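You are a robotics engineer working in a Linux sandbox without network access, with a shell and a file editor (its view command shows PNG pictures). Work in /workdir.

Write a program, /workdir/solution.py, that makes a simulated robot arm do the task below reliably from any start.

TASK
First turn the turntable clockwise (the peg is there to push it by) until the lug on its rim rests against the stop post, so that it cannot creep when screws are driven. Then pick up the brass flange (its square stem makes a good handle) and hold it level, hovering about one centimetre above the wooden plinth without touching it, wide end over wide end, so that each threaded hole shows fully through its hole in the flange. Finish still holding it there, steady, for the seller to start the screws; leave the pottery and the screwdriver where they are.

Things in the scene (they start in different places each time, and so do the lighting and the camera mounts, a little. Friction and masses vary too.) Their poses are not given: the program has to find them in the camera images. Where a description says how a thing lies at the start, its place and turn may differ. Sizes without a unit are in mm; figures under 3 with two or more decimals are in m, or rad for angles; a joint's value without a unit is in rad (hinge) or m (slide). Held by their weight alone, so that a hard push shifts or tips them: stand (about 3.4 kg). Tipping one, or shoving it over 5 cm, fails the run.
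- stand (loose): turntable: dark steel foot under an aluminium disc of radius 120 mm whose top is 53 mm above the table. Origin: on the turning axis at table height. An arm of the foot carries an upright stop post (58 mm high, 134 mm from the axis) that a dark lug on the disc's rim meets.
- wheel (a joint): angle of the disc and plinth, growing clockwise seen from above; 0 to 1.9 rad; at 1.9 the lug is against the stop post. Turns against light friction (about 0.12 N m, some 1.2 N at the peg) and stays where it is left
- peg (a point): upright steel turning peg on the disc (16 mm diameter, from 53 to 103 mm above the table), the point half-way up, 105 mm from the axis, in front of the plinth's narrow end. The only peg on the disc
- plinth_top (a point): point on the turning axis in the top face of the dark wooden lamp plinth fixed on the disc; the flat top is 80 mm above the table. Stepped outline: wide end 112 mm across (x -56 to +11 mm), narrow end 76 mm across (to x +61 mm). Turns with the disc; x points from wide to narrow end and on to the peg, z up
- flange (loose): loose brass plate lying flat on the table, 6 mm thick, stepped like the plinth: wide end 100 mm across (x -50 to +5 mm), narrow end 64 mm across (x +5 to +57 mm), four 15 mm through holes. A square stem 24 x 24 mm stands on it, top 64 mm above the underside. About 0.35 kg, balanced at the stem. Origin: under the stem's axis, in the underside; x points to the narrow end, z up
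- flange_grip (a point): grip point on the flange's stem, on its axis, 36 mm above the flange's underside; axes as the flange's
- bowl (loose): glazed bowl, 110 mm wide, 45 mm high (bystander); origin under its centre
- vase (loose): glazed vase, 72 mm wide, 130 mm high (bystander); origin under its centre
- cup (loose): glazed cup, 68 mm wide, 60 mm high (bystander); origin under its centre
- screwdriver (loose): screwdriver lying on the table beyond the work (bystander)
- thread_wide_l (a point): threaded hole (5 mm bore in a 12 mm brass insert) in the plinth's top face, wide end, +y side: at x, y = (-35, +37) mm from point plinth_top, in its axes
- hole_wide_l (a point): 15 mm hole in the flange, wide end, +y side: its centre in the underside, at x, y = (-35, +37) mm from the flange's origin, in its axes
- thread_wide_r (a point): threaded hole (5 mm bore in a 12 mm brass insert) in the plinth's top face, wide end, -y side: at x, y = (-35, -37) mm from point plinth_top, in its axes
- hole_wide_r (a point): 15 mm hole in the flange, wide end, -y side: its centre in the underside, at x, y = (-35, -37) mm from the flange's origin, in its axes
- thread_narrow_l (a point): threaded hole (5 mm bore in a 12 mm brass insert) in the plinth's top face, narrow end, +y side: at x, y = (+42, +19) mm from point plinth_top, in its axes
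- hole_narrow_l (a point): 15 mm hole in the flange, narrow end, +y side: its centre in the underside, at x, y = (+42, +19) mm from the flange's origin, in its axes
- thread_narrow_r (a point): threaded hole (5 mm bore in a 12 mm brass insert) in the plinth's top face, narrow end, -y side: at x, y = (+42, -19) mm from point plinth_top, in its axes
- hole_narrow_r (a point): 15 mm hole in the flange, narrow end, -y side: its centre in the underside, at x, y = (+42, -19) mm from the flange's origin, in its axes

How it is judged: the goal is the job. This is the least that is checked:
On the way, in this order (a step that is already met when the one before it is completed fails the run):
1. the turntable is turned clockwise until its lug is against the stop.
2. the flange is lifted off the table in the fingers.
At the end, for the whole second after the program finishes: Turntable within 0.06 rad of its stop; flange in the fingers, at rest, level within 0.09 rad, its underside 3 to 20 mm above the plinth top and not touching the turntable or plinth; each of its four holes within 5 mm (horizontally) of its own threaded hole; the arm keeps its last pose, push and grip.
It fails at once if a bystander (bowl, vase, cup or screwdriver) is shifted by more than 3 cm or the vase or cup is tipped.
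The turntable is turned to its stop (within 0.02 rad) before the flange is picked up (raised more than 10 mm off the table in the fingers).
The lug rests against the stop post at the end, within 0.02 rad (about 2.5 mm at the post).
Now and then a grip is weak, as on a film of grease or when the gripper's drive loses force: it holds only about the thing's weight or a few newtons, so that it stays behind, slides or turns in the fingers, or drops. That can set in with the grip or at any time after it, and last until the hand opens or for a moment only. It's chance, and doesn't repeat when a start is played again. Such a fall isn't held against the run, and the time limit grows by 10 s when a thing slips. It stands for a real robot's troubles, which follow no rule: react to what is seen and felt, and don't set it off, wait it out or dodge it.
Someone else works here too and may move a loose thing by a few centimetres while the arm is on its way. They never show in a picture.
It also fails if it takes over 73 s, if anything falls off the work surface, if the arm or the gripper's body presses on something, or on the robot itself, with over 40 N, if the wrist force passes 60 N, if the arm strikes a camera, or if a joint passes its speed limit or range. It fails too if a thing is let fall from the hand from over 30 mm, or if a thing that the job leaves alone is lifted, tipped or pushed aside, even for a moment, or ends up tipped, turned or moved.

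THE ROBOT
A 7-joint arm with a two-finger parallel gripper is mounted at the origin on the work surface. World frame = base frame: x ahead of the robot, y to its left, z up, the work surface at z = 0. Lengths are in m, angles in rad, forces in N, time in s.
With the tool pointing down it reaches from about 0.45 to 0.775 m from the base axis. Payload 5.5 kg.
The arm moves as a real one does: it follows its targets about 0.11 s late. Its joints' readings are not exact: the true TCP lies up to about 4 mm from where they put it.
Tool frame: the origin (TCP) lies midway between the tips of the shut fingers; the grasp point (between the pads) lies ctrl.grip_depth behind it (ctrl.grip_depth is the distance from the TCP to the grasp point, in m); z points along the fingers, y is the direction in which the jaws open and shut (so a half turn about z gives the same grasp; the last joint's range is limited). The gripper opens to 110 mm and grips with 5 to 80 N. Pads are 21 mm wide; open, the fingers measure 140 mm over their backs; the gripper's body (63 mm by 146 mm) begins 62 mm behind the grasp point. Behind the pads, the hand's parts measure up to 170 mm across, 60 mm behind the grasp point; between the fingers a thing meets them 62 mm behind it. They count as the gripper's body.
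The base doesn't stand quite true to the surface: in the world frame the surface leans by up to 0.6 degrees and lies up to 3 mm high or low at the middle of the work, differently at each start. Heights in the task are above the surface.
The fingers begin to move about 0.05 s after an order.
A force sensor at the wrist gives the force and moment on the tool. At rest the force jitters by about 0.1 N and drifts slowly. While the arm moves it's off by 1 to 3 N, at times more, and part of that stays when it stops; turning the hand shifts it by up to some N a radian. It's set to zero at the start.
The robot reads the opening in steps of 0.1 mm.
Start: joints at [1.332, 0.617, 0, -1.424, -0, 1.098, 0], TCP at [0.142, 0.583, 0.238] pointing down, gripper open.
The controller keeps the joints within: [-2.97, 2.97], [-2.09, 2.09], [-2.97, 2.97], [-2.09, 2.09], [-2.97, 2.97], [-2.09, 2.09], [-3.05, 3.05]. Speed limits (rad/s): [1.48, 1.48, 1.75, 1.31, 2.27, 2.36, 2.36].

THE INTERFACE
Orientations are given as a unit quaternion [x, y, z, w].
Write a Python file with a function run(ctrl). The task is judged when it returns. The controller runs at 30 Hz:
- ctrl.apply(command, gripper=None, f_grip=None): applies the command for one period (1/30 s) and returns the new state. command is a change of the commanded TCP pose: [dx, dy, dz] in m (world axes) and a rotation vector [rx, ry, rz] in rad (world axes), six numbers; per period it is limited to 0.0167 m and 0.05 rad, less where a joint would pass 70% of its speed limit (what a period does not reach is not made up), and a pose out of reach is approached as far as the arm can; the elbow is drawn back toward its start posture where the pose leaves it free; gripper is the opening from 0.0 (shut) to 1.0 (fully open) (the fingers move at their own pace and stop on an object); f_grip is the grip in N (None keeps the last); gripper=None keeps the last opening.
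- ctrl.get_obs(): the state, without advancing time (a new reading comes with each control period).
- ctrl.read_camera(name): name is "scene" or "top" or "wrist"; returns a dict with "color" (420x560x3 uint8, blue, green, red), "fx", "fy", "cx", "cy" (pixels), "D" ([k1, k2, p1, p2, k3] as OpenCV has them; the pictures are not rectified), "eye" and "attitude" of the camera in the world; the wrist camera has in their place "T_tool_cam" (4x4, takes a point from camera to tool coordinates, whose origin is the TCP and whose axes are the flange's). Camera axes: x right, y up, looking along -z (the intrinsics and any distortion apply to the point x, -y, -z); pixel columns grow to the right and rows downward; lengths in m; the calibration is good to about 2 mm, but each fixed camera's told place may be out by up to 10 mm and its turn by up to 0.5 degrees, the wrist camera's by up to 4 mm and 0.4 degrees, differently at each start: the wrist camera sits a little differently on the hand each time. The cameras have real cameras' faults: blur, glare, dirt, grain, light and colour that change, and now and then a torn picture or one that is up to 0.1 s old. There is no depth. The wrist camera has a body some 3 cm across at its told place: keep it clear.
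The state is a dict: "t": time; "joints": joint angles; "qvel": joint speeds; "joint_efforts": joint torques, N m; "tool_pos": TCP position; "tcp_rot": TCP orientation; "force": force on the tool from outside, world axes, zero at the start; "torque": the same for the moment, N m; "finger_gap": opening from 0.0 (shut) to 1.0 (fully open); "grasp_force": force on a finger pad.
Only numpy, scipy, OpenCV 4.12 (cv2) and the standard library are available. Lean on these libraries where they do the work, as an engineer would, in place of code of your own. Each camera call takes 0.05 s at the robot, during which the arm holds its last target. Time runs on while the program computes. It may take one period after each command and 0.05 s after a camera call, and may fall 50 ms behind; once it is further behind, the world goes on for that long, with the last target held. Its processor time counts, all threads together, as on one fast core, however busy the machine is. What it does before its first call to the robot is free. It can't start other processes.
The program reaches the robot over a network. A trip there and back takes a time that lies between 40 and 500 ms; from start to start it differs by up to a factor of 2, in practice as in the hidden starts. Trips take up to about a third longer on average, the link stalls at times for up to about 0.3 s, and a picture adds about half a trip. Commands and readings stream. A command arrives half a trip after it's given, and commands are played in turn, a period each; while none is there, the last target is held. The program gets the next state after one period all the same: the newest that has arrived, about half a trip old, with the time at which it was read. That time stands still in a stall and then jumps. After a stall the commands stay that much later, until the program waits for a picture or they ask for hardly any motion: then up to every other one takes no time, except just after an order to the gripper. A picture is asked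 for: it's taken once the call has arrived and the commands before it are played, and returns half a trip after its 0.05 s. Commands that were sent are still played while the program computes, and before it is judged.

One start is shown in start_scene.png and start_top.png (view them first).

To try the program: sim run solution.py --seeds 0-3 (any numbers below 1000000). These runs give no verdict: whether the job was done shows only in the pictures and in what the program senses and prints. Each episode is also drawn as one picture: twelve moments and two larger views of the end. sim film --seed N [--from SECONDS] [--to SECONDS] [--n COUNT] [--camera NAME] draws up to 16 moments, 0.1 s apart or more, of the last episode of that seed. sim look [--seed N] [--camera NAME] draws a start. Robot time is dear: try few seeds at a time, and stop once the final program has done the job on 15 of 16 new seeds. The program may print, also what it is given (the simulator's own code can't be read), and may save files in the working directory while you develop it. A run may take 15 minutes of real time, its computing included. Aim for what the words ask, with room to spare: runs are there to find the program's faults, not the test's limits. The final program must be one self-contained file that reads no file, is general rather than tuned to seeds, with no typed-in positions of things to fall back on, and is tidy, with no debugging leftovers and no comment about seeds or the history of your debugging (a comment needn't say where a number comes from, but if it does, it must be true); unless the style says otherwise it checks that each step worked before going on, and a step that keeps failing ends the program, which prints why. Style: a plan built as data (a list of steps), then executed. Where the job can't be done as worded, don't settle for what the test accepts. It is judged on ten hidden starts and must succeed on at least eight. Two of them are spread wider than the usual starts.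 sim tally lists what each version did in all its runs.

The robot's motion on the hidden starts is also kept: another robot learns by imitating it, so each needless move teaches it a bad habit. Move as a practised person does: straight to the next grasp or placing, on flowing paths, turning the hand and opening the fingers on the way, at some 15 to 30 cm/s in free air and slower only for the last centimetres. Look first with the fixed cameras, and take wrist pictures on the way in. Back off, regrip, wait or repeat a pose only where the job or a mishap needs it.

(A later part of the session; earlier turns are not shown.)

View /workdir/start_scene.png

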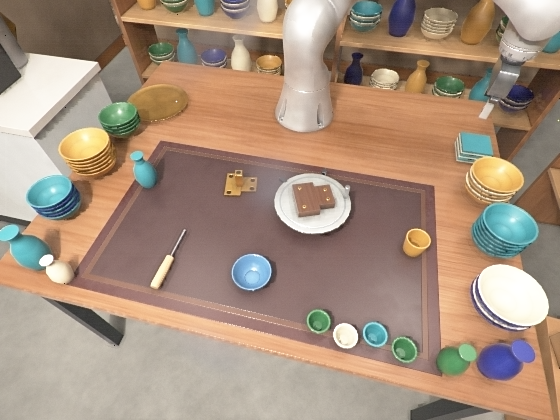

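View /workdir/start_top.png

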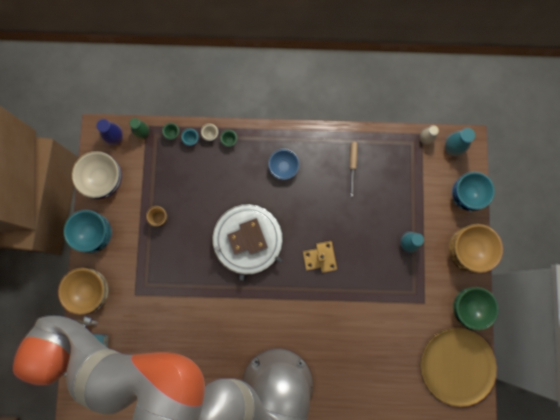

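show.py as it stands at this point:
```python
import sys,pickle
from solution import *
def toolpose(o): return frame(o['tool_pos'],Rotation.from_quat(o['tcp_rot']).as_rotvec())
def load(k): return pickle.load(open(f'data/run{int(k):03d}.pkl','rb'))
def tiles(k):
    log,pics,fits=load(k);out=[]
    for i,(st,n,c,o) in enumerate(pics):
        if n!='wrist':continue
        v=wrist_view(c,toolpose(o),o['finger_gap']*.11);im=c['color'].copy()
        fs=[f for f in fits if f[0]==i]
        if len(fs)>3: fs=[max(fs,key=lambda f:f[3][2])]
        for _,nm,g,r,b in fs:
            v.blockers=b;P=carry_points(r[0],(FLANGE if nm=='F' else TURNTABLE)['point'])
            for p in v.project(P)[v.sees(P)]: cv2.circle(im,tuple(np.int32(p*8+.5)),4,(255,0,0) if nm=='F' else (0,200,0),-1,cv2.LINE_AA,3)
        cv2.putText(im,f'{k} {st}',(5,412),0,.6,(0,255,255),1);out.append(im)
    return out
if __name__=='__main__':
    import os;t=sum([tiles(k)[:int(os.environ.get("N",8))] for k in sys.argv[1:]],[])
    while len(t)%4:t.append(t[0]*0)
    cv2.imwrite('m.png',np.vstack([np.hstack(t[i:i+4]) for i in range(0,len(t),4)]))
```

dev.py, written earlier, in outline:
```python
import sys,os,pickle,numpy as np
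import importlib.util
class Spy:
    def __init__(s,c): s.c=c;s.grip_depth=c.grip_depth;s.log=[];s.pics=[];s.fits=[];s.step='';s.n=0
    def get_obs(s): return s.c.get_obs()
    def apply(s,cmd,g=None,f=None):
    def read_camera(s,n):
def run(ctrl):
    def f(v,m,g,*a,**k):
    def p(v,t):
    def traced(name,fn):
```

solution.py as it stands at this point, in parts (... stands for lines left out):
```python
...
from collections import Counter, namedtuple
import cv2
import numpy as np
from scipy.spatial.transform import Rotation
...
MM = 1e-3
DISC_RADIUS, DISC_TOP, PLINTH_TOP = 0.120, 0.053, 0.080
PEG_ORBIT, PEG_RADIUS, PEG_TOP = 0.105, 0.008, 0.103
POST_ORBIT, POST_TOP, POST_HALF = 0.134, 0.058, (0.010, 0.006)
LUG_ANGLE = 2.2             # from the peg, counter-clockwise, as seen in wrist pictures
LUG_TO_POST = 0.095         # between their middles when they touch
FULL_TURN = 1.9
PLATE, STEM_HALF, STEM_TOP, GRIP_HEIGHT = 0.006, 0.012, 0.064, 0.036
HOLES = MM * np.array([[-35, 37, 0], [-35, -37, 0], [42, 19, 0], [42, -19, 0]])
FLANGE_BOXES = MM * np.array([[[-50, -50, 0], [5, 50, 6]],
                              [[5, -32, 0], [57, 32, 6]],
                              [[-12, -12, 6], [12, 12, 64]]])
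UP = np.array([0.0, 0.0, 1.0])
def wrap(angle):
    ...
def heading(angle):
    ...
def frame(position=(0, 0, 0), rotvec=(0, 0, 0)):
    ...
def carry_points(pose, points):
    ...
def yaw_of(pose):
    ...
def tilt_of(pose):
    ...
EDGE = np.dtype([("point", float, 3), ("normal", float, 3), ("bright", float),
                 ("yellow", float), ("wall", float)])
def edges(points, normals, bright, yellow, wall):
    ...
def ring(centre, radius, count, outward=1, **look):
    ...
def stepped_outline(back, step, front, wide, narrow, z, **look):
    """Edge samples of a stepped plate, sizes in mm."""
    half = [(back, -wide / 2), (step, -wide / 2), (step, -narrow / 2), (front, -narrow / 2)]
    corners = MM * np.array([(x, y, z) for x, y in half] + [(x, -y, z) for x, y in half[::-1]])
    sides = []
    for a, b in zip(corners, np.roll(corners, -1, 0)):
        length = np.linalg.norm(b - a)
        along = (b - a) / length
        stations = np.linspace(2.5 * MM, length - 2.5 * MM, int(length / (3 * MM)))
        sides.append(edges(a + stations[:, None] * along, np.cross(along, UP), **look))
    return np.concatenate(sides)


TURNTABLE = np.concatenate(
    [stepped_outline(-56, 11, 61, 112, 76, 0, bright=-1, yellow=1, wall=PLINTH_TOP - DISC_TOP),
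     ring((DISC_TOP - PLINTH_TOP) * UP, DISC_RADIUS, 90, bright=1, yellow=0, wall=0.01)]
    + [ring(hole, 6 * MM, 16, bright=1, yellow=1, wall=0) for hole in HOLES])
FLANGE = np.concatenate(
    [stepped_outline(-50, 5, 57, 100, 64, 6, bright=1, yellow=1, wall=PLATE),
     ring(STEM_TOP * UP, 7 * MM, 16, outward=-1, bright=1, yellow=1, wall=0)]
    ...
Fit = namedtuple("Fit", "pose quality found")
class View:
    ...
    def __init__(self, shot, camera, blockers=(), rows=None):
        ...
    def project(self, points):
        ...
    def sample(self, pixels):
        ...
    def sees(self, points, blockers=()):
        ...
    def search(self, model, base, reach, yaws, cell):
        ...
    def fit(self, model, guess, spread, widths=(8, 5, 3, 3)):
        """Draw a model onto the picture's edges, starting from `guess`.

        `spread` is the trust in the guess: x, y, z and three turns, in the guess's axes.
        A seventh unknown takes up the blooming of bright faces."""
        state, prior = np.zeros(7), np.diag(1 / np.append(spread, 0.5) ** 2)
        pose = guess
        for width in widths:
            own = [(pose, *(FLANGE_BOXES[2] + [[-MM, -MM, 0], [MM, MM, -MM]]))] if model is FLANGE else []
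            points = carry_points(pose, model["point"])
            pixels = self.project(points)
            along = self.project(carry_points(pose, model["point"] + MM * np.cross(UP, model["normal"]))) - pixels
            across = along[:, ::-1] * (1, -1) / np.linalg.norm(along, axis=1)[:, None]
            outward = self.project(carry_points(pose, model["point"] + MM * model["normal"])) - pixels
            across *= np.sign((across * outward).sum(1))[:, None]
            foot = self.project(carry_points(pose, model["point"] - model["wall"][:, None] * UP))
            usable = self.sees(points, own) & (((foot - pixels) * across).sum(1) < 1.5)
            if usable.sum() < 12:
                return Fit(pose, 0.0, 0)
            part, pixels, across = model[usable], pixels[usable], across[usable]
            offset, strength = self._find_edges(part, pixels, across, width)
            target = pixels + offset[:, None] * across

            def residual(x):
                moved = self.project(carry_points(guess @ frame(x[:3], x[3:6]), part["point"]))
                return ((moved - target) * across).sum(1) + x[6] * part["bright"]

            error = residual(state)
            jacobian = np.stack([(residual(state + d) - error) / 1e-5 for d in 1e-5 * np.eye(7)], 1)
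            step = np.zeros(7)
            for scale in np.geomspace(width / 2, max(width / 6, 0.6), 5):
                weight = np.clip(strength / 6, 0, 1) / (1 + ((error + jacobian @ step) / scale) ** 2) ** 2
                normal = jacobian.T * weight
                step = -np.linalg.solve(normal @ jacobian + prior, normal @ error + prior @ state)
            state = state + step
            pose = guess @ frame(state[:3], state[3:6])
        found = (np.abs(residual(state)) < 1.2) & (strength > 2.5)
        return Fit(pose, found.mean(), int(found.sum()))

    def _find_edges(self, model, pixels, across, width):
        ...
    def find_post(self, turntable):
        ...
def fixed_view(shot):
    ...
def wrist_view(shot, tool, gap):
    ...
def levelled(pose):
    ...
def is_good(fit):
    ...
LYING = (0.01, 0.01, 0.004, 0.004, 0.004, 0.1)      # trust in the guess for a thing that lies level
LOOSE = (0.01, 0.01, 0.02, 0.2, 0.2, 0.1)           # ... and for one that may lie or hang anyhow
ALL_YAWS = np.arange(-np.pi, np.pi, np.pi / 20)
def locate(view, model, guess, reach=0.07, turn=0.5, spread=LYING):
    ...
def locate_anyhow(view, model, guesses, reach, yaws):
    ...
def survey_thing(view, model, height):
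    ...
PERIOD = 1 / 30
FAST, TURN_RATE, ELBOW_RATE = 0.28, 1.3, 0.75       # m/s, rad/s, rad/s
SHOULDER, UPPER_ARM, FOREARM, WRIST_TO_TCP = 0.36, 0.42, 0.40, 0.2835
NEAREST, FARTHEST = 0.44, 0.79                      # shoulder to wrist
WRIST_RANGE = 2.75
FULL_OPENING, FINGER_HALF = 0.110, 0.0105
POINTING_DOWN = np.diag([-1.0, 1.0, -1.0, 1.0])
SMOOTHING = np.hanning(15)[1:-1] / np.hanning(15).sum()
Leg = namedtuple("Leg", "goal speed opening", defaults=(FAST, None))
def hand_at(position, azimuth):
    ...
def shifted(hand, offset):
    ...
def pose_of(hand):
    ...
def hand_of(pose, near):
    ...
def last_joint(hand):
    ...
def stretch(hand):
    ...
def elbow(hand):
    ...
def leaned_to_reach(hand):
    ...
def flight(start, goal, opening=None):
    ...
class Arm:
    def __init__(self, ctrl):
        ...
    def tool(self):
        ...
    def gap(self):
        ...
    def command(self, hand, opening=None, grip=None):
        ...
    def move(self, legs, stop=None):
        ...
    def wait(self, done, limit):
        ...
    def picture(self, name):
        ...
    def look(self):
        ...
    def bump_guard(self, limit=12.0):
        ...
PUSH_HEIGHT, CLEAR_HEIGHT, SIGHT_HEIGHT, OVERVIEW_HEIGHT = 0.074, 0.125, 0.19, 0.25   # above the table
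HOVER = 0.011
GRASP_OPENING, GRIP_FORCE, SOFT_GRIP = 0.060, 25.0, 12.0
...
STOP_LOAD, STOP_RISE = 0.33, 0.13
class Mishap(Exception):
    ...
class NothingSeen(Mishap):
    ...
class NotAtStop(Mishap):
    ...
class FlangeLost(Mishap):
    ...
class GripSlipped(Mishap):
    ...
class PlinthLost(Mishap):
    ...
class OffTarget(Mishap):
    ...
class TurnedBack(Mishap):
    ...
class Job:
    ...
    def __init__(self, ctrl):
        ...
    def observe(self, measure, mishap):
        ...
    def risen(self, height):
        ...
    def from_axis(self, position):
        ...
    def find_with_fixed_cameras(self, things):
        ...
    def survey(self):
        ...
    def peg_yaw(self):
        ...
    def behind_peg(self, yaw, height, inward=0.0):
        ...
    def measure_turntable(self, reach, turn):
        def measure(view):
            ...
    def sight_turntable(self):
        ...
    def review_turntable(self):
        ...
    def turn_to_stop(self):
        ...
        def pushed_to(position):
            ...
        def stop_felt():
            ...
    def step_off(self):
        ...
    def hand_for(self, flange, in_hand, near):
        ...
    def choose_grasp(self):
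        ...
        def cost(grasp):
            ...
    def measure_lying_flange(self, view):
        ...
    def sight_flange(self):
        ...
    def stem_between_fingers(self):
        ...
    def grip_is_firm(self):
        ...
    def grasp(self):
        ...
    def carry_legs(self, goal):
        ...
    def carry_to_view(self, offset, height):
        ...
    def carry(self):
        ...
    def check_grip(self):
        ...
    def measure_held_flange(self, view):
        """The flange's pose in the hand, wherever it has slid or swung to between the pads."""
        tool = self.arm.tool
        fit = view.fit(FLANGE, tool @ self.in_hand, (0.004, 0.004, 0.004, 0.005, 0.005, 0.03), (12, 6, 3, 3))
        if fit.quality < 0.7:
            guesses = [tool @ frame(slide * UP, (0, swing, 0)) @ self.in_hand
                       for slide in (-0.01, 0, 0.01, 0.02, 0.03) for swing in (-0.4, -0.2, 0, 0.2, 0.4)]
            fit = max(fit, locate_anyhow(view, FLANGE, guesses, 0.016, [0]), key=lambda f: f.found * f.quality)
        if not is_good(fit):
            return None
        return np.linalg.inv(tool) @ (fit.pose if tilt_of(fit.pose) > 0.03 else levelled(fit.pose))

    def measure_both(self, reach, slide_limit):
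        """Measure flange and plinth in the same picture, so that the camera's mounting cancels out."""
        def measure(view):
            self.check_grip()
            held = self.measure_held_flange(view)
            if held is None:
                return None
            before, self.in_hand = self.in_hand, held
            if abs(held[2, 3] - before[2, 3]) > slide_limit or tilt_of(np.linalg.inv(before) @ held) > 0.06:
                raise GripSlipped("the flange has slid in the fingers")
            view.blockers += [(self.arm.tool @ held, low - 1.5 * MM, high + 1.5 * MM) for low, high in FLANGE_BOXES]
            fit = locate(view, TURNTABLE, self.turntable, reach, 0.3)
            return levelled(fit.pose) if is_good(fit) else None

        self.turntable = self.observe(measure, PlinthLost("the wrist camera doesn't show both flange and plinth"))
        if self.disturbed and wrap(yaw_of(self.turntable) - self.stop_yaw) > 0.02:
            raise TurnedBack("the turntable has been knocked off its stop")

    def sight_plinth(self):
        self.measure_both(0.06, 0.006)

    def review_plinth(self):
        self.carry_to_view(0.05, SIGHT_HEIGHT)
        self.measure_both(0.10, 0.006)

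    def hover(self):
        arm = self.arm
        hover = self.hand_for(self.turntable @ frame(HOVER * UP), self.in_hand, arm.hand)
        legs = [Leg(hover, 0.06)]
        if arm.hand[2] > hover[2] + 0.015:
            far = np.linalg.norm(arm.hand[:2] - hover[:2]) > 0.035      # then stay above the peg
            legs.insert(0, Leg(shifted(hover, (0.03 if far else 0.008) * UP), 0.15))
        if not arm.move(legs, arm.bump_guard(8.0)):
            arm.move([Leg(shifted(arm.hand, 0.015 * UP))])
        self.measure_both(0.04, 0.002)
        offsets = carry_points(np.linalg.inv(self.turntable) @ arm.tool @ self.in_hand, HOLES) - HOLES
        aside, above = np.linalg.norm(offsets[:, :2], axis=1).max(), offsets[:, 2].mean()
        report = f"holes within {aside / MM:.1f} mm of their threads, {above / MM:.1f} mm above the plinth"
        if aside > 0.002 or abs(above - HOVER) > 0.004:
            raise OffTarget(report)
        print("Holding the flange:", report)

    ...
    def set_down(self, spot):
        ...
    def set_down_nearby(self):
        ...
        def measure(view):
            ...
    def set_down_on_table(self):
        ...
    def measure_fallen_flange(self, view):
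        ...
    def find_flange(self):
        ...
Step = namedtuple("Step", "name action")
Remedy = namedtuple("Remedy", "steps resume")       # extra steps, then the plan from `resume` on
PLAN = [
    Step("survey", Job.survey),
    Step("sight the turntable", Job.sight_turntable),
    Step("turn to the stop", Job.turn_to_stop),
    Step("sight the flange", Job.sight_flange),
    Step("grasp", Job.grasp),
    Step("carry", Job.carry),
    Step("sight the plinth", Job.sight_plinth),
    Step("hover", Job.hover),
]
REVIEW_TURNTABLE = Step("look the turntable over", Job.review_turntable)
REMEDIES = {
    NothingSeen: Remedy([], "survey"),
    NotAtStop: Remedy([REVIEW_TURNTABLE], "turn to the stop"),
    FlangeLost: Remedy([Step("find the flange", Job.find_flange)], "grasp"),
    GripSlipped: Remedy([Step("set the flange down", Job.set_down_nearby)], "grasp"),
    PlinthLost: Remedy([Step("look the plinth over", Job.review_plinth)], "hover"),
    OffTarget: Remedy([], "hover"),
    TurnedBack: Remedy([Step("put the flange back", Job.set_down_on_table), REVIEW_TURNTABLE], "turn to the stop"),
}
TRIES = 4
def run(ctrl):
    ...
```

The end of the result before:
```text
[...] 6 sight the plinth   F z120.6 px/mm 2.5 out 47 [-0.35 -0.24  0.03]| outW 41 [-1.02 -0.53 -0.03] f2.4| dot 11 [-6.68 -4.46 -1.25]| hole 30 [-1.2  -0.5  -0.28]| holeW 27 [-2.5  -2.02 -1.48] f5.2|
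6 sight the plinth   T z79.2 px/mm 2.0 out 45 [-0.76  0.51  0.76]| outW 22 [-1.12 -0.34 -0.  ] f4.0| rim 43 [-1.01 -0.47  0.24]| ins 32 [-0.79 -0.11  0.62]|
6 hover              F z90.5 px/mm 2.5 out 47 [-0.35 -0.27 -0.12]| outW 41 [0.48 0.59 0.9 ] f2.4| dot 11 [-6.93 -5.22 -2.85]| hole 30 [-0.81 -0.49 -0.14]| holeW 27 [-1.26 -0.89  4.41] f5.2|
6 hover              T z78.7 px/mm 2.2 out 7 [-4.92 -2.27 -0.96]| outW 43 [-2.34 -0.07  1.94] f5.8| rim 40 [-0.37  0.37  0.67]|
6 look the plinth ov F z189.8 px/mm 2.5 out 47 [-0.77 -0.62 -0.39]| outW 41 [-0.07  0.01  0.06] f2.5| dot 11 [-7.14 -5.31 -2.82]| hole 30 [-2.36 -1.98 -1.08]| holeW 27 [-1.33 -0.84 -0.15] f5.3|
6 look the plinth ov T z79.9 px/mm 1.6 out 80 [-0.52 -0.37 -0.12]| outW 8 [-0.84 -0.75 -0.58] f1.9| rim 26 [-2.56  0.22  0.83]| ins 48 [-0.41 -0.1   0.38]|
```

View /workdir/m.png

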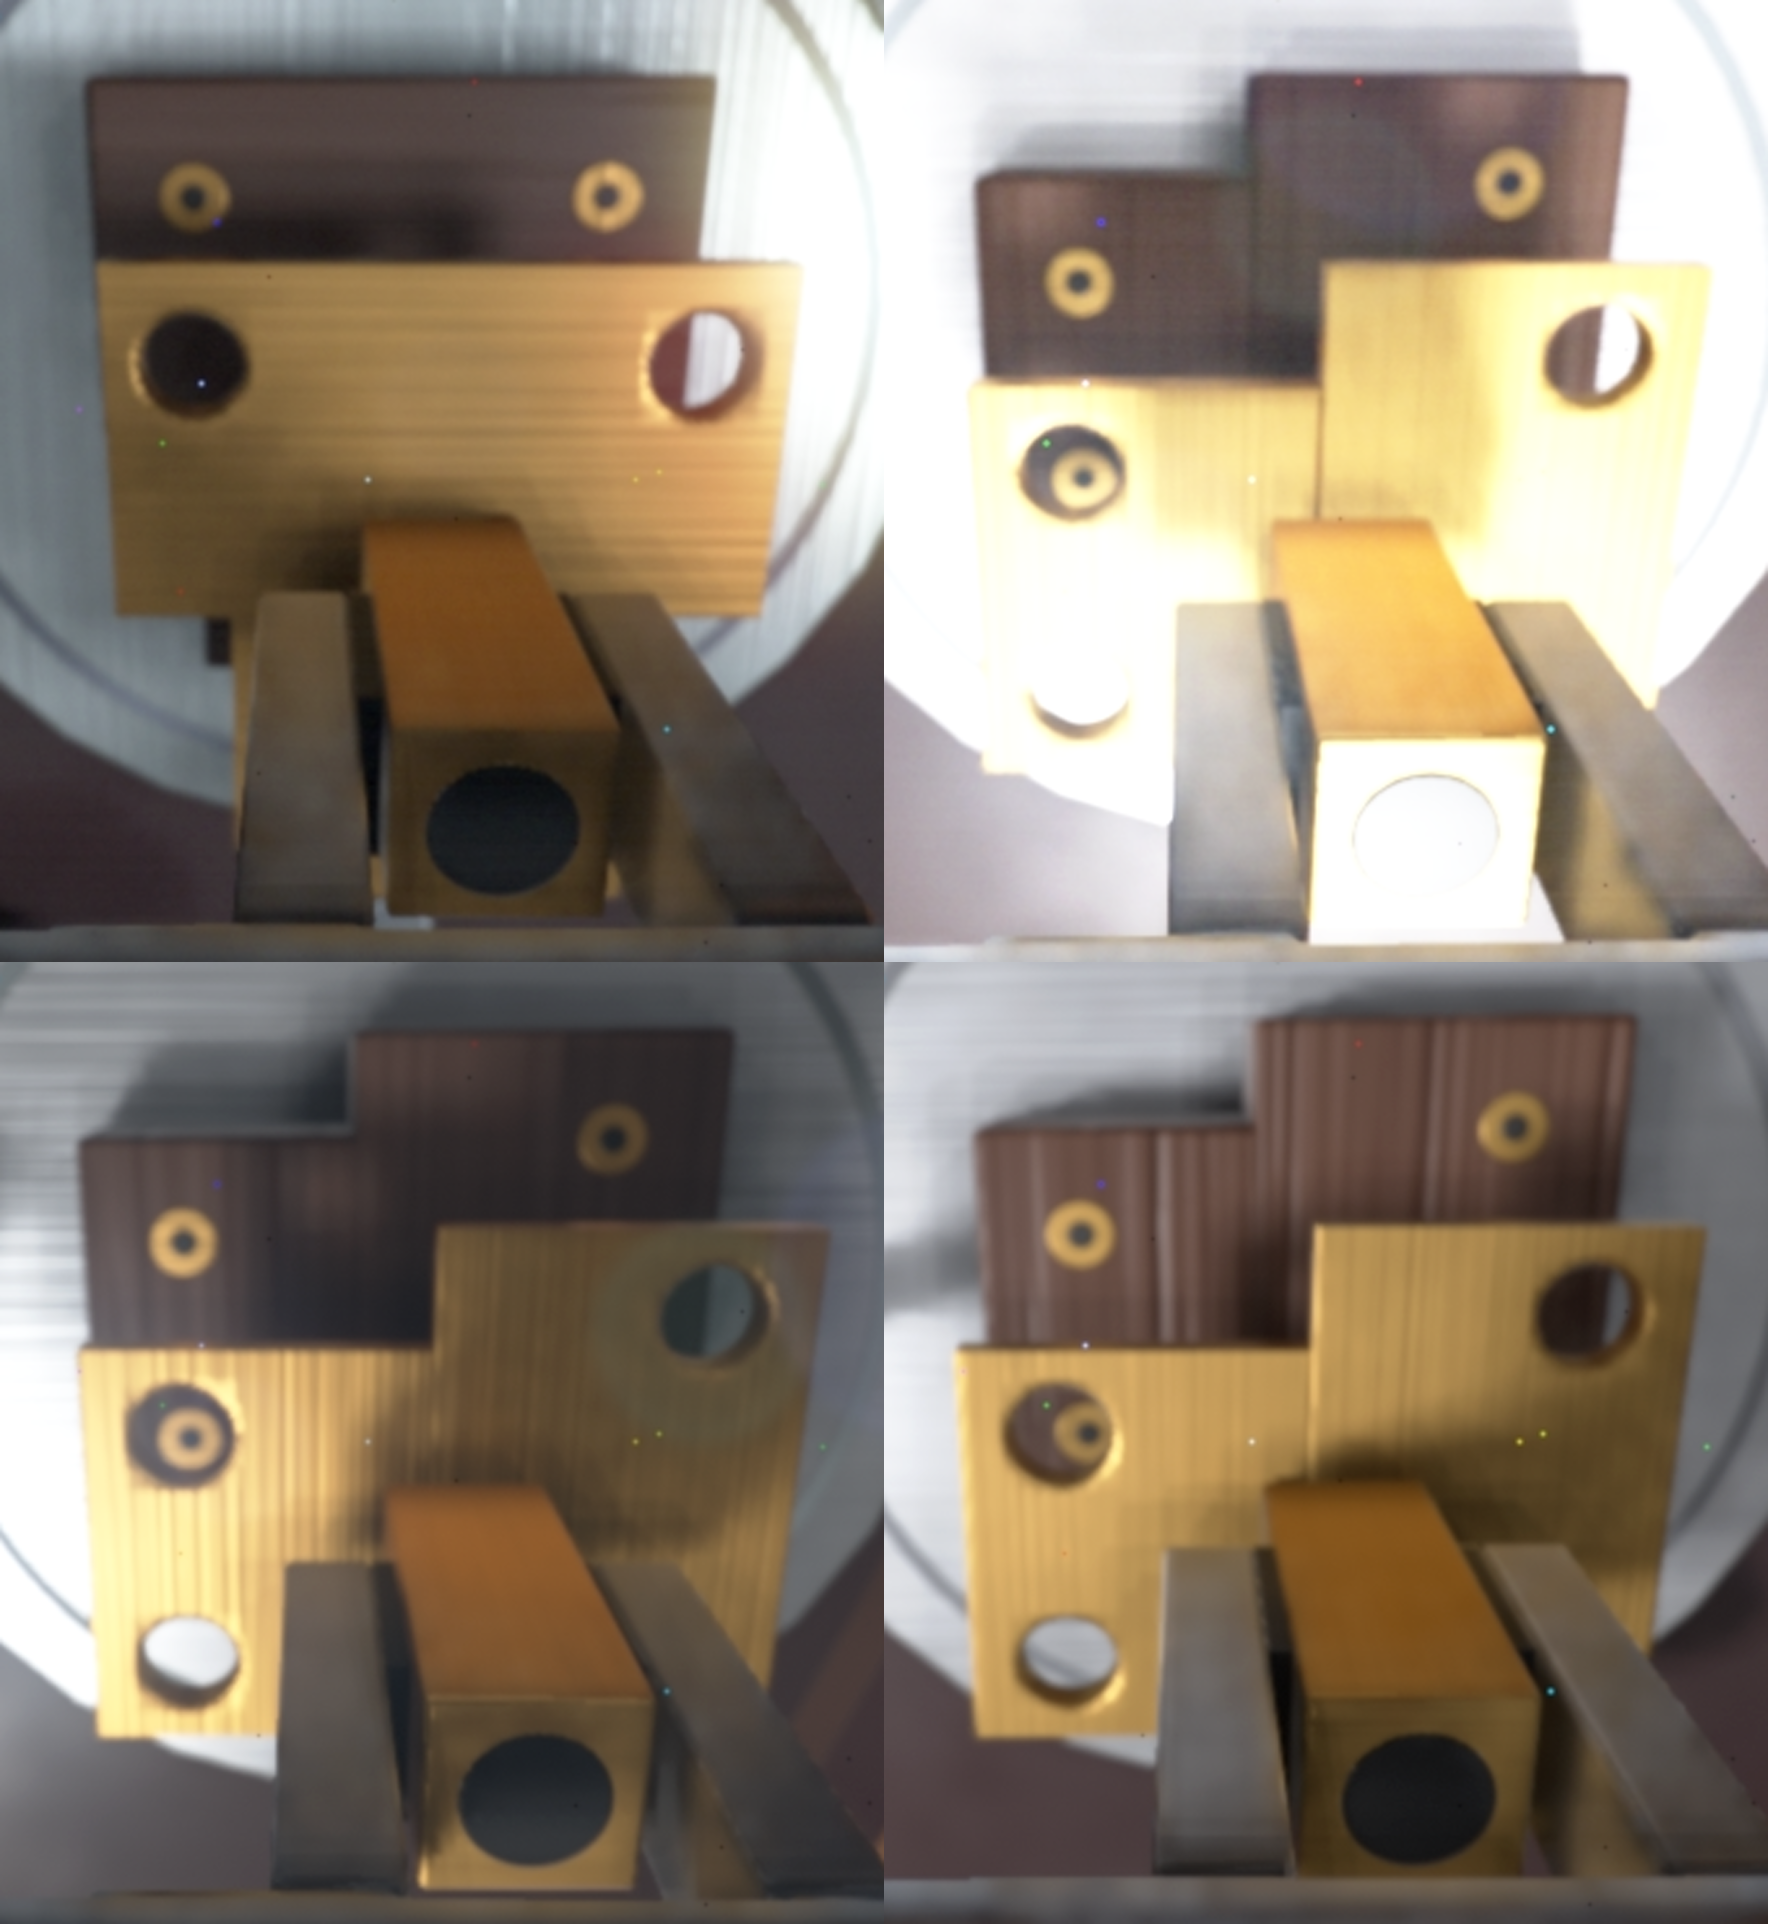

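```bash
cd /workdir; cat > res2.py <<'E'
from show import *
from scipy.optimize import least_squares
np.set_printoptions(precision=3,suppress=True,linewidth=220)
for k in sys.argv[1:]:
    log,pics,fits=load(k);seen=set();data=[]
    for i,nm,g,r,b in fits:
        st,n,c,o=pics[i]
        if n!='wrist' or (st,nm) in seen or nm!='T' or st=='hover': continue
        seen.add((st,nm))
        v=wrist_view(c,toolpose(o),o['finger_gap']*.11);v.blockers=b
        m=TURNTABLE;pose=r[0]
        P=carry_points(pose,m['point']);px=v.project(P)
        ac=v.project(carry_points(pose,m['point']+MM*m['normal']))-px;ac/=np.linalg.norm(ac,axis=1)[:,None]
        foot=((v.project(carry_points(pose,m['point']-m['wall'][:,None]*UP))-px)*ac).sum(1)
        off,s=v._find_edges(m,px,ac,4);ok=v.sees(P)&(s>3)&(foot<.5)
        data.append((v,pose,m[ok],(px+off[:,None]*ac)[ok],ac[ok]))
    def res(x,free):
        e=np.zeros(6);e[free]=x[7*len(data):];out=[]
        for j,(v,pose,m,t,ac) in enumerate(data):
            y=x[7*j:7*j+7];P=m['point'].copy();rim=P[:,2]<0;ins=(m['wall']==0)
            P[ins,2]+=e[0]*MM;P[rim]+=m['normal'][rim]*e[1]*MM;P[rim,2]+=e[2]*MM;ol=~rim&~ins;P[ol]+=m['normal'][ol]*e[4]*MM
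            u=(v.project(carry_points(pose@frame(y[:3]*MM,y[3:6]*.01),P))-v.centre)/v.focal
            u=u*(1+e[3]*(u**2).sum(1))[:,None]*v.focal*(1+e[5]*.01)+v.centre
            out.append(((u-t)*ac).sum(1)+y[6]*m['bright'])
        return np.concatenate(out)
    for free in ([],[0],[3],[1,2],[0,1,2,3,4]):
        r=least_squares(res,np.zeros(7*len(data)+len(free)),args=(free,),loss='soft_l1',f_scale=.5)
        print(k,free,'cost %.1f'%r.cost,r.x[7*len(data):],r.x[:7*len(data)].reshape(-1,7)[:,[2,3,4,6]].round(1).tolist())
E
python3 res2.py 3 4 5 6
```

```text
3 [] cost 42.8 [] [[1.3, -1.3, 0.6, 0.2], [0.3, 0.5, -0.4, -0.2]]
3 [0] cost 32.7 [3.294] [[-0.6, -0.1, 0.7, -0.1], [0.2, 0.5, -0.4, -0.3]]
3 [3] cost 42.5 [-0.013] [[2.7, -1.5, 1.1, 0.2], [1.0, 0.6, -0.1, -0.1]]
3 [1, 2] cost 42.8 [0.072 0.128] [[1.3, -1.4, 0.7, 0.2], [0.1, 0.5, -0.4, -0.3]]
3 [0, 1, 2, 3, 4] cost 23.5 [ 5.031 -1.05   5.962 -0.022  0.332] [[0.4, -1.9, 0.6, 0.0], [-1.9, 0.4, 1.1, -0.3]]
4 [] cost 64.5 [] [[0.6, -0.6, -1.6, 0.6], [0.6, 1.3, -0.7, 0.2], [0.5, 0.6, -0.7, 0.3]]
4 [0] cost 48.4 [2.607] [[-0.3, 0.3, -0.5, 0.4], [0.3, 1.6, -0.5, 0.2], [0.3, 0.6, -0.7, 0.3]]
4 [3] cost 64.5 [-0.003] [[0.9, -0.6, -1.5, 0.6], [0.7, 1.3, -0.7, 0.2], [0.6, 0.5, -0.7, 0.3]]
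4 [1, 2] cost 63.1 [-0.731  1.471] [[1.4, -1.1, -2.0, 0.8], [0.6, 1.0, -0.9, 0.2], [0.7, 0.4, -0.9, 0.4]]
4 [0, 1, 2, 3, 4] cost 45.9 [ 2.973 -0.379  2.221 -0.005  0.018] [[0.3, -0.8, -0.4, 0.4], [-0.4, 1.1, -0.6, -0.0], [-0.1, 0.2, -0.9, 0.2]]
5 [] cost 44.9 [] [[0.8, -1.0, -0.5, 0.2], [0.7, 1.0, -0.8, -0.2], [-0.5, 1.4, -0.4, 0.1]]
5 [0] cost 30.3 [2.721] [[-0.3, 0.2, 0.5, -0.1], [0.5, 1.3, -0.5, -0.2], [-0.7, 1.7, -0.2, 0.0]]
5 [3] cost 42.1 [-0.027] [[3.5, -1.5, 0.7, 0.3], [2.1, 0.5, -0.5, 0.1], [1.0, 0.3, -0.1, 0.2]]
5 [1, 2] cost 36.6 [-1.136  0.561] [[1.8, -0.8, -1.2, 0.5], [1.8, 0.7, -0.9, 0.3], [0.7, 1.1, -0.6, 0.4]]
5 [0, 1, 2, 3, 4] cost 27.0 [ 1.956 -0.615 -0.365  0.004 -0.136] [[0.5, 0.4, -0.3, 0.1], [1.5, 1.3, -0.6, 0.0], [0.3, 1.6, -0.4, 0.2]]
6 [] cost 54.9 [] [[0.9, -1.2, 0.2, 0.2], [0.2, -0.2, -1.2, -0.2], [-1.0, -0.3, -1.9, 0.0]]
6 [0] cost 41.2 [2.125] [[0.3, -0.6, 1.0, -0.0], [-0.0, -0.0, -0.8, -0.2], [-1.2, -0.2, -1.7, -0.0]]
6 [3] cost 53.6 [-0.014] [[2.1, -1.6, 0.7, 0.2], [0.9, -0.6, -1.0, -0.0], [-0.2, -0.9, -1.8, 0.1]]
6 [1, 2] cost 51.9 [-0.643  0.277] [[1.4, -1.0, -0.2, 0.3], [0.8, -0.4, -1.1, 0.1], [-0.3, -0.4, -2.0, 0.2]]
6 [0, 1, 2, 3, 4] cost 38.0 [ 1.367 -0.833  0.521 -0.002 -0.396] [[2.1, -0.7, 0.1, -0.1], [1.3, -0.3, -1.0, -0.2], [0.6, -0.3, -1.9, -0.1]]
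```

```bash
cd /workdir; python3 - <<'E'
s=open('solution.py').read()
s=s.replace("ring(STEM_TOP * UP, 7 * MM","ring(STEM_TOP * UP, 8 * MM")
s=s.replace("DISC_RADIUS, 90, bright=1, yellow=0, wall=0.01)","DISC_RADIUS - 0.5 * MM, 90, bright=1, yellow=0, wall=0.005)")
s=s.replace('''            usable = self.sees(points, own) & (((foot - pixels) * across).sum(1) < 1.5)
''','''            wall = np.maximum(((foot - pixels) * across).sum(1), 0)     # its width in the picture
            usable = self.sees(points, own) & (wall < 3)                # a wall may look dark or bright
''')
s=s.replace("            target = pixels + offset[:, None] * across\n","            target = pixels + (offset - 0.4 * wall[usable])[:, None] * across\n")
a=s.index("    def measure_both(");b=s.index("    def hover(")
s=s[:a]+'''    def measure_both(self, find_plinth, slide_limit):
        """Measure flange and plinth in the same picture, so that the camera's mounting cancels out."""
        def measure(view):
            self.check_grip()
            held = self.measure_held_flange(view)
            if held is None:
                return None
            before, self.in_hand = self.in_hand, held
            if abs(held[2, 3] - before[2, 3]) > slide_limit or tilt_of(np.linalg.inv(before) @ held) > 0.06:
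                raise GripSlipped("the flange has slid in the fingers")
            view.blockers += [(self.arm.tool @ held, low - 1.5 * MM, high + 1.5 * MM) for low, high in FLANGE_BOXES]
            return find_plinth(view)

        return self.observe(measure, PlinthLost("the wrist camera doesn't show the plinth where it should be"))

    def sight_plinth(self, reach=0.06):
        def find_plinth(view):
            fit = locate(view, TURNTABLE, self.turntable, reach, 0.4)
            return levelled(fit.pose) if is_good(fit) else None

        self.turntable = self.measure_both(find_plinth, 0.006)
        if self.disturbed and wrap(yaw_of(self.turntable) - self.stop_yaw) > 0.02:
            raise TurnedBack("the turntable has been knocked off its stop")

    def review_plinth(self):
        self.carry_to_view(0.05, SIGHT_HEIGHT)
        self.sight_plinth(0.10)

    def confirm_plinth(self, view):
        """The hovering flange hides most of the plinth: the disc's rim tells whether it has stayed put."""
        fit = view.fit(TURNTABLE, self.turntable, (0.005, 0.005, 0.001, 0.002, 0.002, 0.002), (10, 6, 3, 3))
        stayed = fit.quality > 0.4 and fit.found >= 15 and self.from_axis(fit.pose[:3, 3]) < 0.003
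        return self.turntable if stayed else None

'''+s[b:]
s=s.replace("self.measure_both(0.04, 0.002)","self.measure_both(self.confirm_plinth, 0.002)")
s=s.replace("(0.004, 0.004, 0.004, 0.005, 0.005, 0.03)","(0.004, 0.004, 0.004, 0.005, 0.005, 0.02)")
s=s.replace("if fit.quality < 0.7:\n            guesses","if fit.quality < 0.6:\n            guesses")
open('solution.py','w').write(s)
E
cat > touch.py <<'E'
import sys
sys.path.insert(0,'/workdir')
import dev,numpy as np
S=dev.S
def touch(job):
    arm=job.arm;arm.command(arm.hand,grip=10.)
    for i in range(6): arm.command(arm.hand)
    f0=arm.state['force'][2];z0=arm.tool[2,3];L=[]
    def stop():
        L.append((z0-arm.tool[2,3],arm.state['force'][2]-f0));return L[-1][1]>3
    arm.move([S.Leg(S.shifted(arm.hand,-.016*S.UP),.008)],stop)
    print('TOUCH',[(round(a*1e3,1),round(float(b),1)) for a,b in np.array(L[-6:]).tolist()])
S.PLAN.append(S.Step('touch',touch))
run=dev.run
E
sim run touch.py --seeds 4-7; N=4 python3 show.py 7 8 9 10
```

View /workdir/m.png

```text
seed 4: ran (17.84 s, 0.53 s of it while the program computed)
  peaks (forces smoothed over 0.04 s; joint_speed as a share of its limit): {'wrist_N': 23.17, 'joint_speed': 0.52}
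  printed:
    0.00 survey
         fit T [556.7 207.9  80. ] yaw 1.662 tilt 0.000 q 0.98 n 298
         fit F [ 548.4 -215.9   -0. ] yaw 2.132 tilt 0.000 q 1.00 n 232
    0.53 sight the turntable
         fit T [565.6 210.   80.3] yaw 1.667 tilt 0.002 q 0.92 n 164
         post 1.3
    3.01 turn to the stop
    6.01 sight the flange
         fit F [ 562.4 -215.2    4.7] yaw 2.135 tilt 0.004 q 0.90 n 195
    9.11 grasp
    10.41 carry
    13.08 sight the plinth
         fit F [558.2 231.  122.5] yaw 0.328 tilt 0.002 q 0.76 n 87
         fit T [565.7 208.5  80.3] yaw 0.332 tilt 0.003 q 0.84 n 107
    13.43 hover
         fit F [565.6 208.3  91.7] yaw 0.337 tilt 0.003 q 0.86 n 99
         fit T [565.4 208.8  80.6] yaw 0.332 tilt 0.000 q 0.86 n 37
    Holding the flange: holes within 0.4 mm of their threads, 11.4 mm above the plinth
    14.48 touch
    TOUCH [(8.9, 0.2), (9.1, 0.1), (9.4, -0.0), (9.7, -0.0), (9.9, 0.7), (10.1, 14.4)]
    16.42 end
    saved run 9
seed 5: ran (16.09 s, 0.52 s of it while the program computed)
  peaks (forces smoothed over 0.04 s; joint_speed as a share of its limit): {'wrist_N': 23.29, 'joint_speed': 0.52}
  printed:
    0.00 survey
         fit T [ 419.6 -213.3   80. ] yaw 1.456 tilt 0.000 q 0.99 n 302
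         fit F [434.5 188.   -0. ] yaw -1.110 tilt 0.000 q 1.00 n 232
    0.50 sight the turntable
         fit T [ 427.3 -216.6   75. ] yaw 1.448 tilt 0.005 q 0.78 n 135
         post 0.932
    4.10 turn to the stop
    6.30 sight the flange
         fit F [437.1 185.2   2.6] yaw -1.114 tilt 0.001 q 0.85 n 170
    8.40 grasp
    9.70 carry
    12.33 sight the plinth
         fit F [ 408.1 -227.4  118.9] yaw 0.487 tilt 0.002 q 0.80 n 97
         fit T [ 428.7 -215.9   75.4] yaw 0.494 tilt 0.004 q 0.91 n 146
    12.66 hover
         fit F [ 428.4 -215.8   86.2] yaw 0.494 tilt 0.001 q 0.73 n 90
         fit T [ 428.7 -215.4   75.3] yaw 0.494 tilt 0.002 q 0.83 n 67
    Holding the flange: holes within 0.3 mm of their threads, 10.8 mm above the plinth
    13.70 touch
    TOUCH [(2.2, 0.1), (2.4, 1.6), (2.7, 0.1), (3.0, 0.1), (3.3, 1.7), (3.5, 4.1)]
    14.73 end
    saved run 7
seed 6: ran (17.73 s, 0.53 s of it while the program computed)
  peaks (forces smoothed over 0.04 s; joint_speed as a share of its limit): {'wrist_N': 22.26, 'joint_speed': 0.52}
  printed:
    0.00 survey
         fit T [525.  157.2  80. ] yaw 1.861 tilt 0.000 q 0.99 n 302
         fit F [ 530.9 -180.3   -0. ] yaw 2.272 tilt 0.000 q 1.00 n 232
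    0.51 sight the turntable
         fit T [528.3 164.   86.5] yaw 1.853 tilt 0.003 q 0.82 n 148
         post 1.248
    3.22 turn to the stop
    5.96 sight the flange
         fit F [ 534.5 -172.2   10. ] yaw 2.266 tilt 0.004 q 0.93 n 201
    8.79 grasp
    10.13 carry
    12.62 sight the plinth
         fit F [515.1 181.9 128.7] yaw 0.581 tilt 0.007 q 0.85 n 97
         fit T [527.4 164.1  86.2] yaw 0.578 tilt 0.005 q 0.84 n 101
    13.09 hover
         fit F [527.3 164.1  97.3] yaw 0.580 tilt 0.005 q 0.92 n 105
         fit T [527.1 165.1  86.5] yaw 0.578 tilt 0.000 q 0.89 n 40
    Holding the flange: holes within 0.2 mm of their threads, 11.2 mm above the plinth
    14.14 touch
    TOUCH [(8.1, 0.0), (8.3, 0.0), (8.5, 0.2), (8.9, 0.6), (9.0, 2.1), (9.3, 13.7)]
    16.13 end
    saved run 8
seed 7: ran (20.48 s, 0.76 s of it while the program computed)
  peaks (forces smoothed over 0.04 s; joint_speed as a share of its limit): {'wrist_N': 22.72, 'joint_speed': 0.55}
  printed:
    0.00 survey
         fit T [ 563.8 -212.1   80. ] yaw 1.766 tilt 0.000 q 0.92 n 279
         fit F [478.3  66.2  -0. ] yaw -1.042 tilt 0.000 q 1.00 n 232
    0.50 sight the turntable
         fit T [ 560.8 -210.    80.2] yaw 1.763 tilt 0.004 q 0.89 n 168
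         post 1.284
    4.33 turn to the stop
    'turn to the stop' failed: the fingers met something that was not the stop
    5.46 look the turntable over
         fit T [ 560.6 -209.9   80.7] yaw 1.567 tilt 0.003 q 0.96 n 262
         post 1.088
    7.34 turn to the stop
    10.41 sight the flange
         fit F [477.4  70.7   6.7] yaw -1.051 tilt 0.001 q 0.88 n 175
    12.54 grasp
    13.85 carry
    16.11 sight the plinth
         fit F [ 540.6 -218.   123.9] yaw 0.460 tilt 0.005 q 0.84 n 105
         fit T [ 561.4 -210.4   80.8] yaw 0.459 tilt 0.002 q 0.91 n 136
    16.49 hover
         fit F [ 561.2 -210.3   91.7] yaw 0.460 tilt 0.006 q 0.91 n 114
         fit T [ 561.6 -210.2   80.9] yaw 0.460 tilt 0.001 q 0.92 n 76
    Holding the flange: holes within 0.2 mm of their threads, 11.0 mm above the plinth
    17.54 touch
    TOUCH [(6.3, 0.2), (6.7, -0.2), (6.9, -0.2), (7.2, 0.8), (7.4, 2.3), (7.7, 3.1)]
    19.12 end
    saved run 10
seed 4 drawn, picture: /workdir/pics/film_14_4.png
seed 5 drawn, picture: /workdir/pics/film_14_5.png
seed 6 drawn, picture: /workdir/pics/film_14_6.png
seed 7 drawn, picture: /workdir/pics/film_14_7.png
4 run
```

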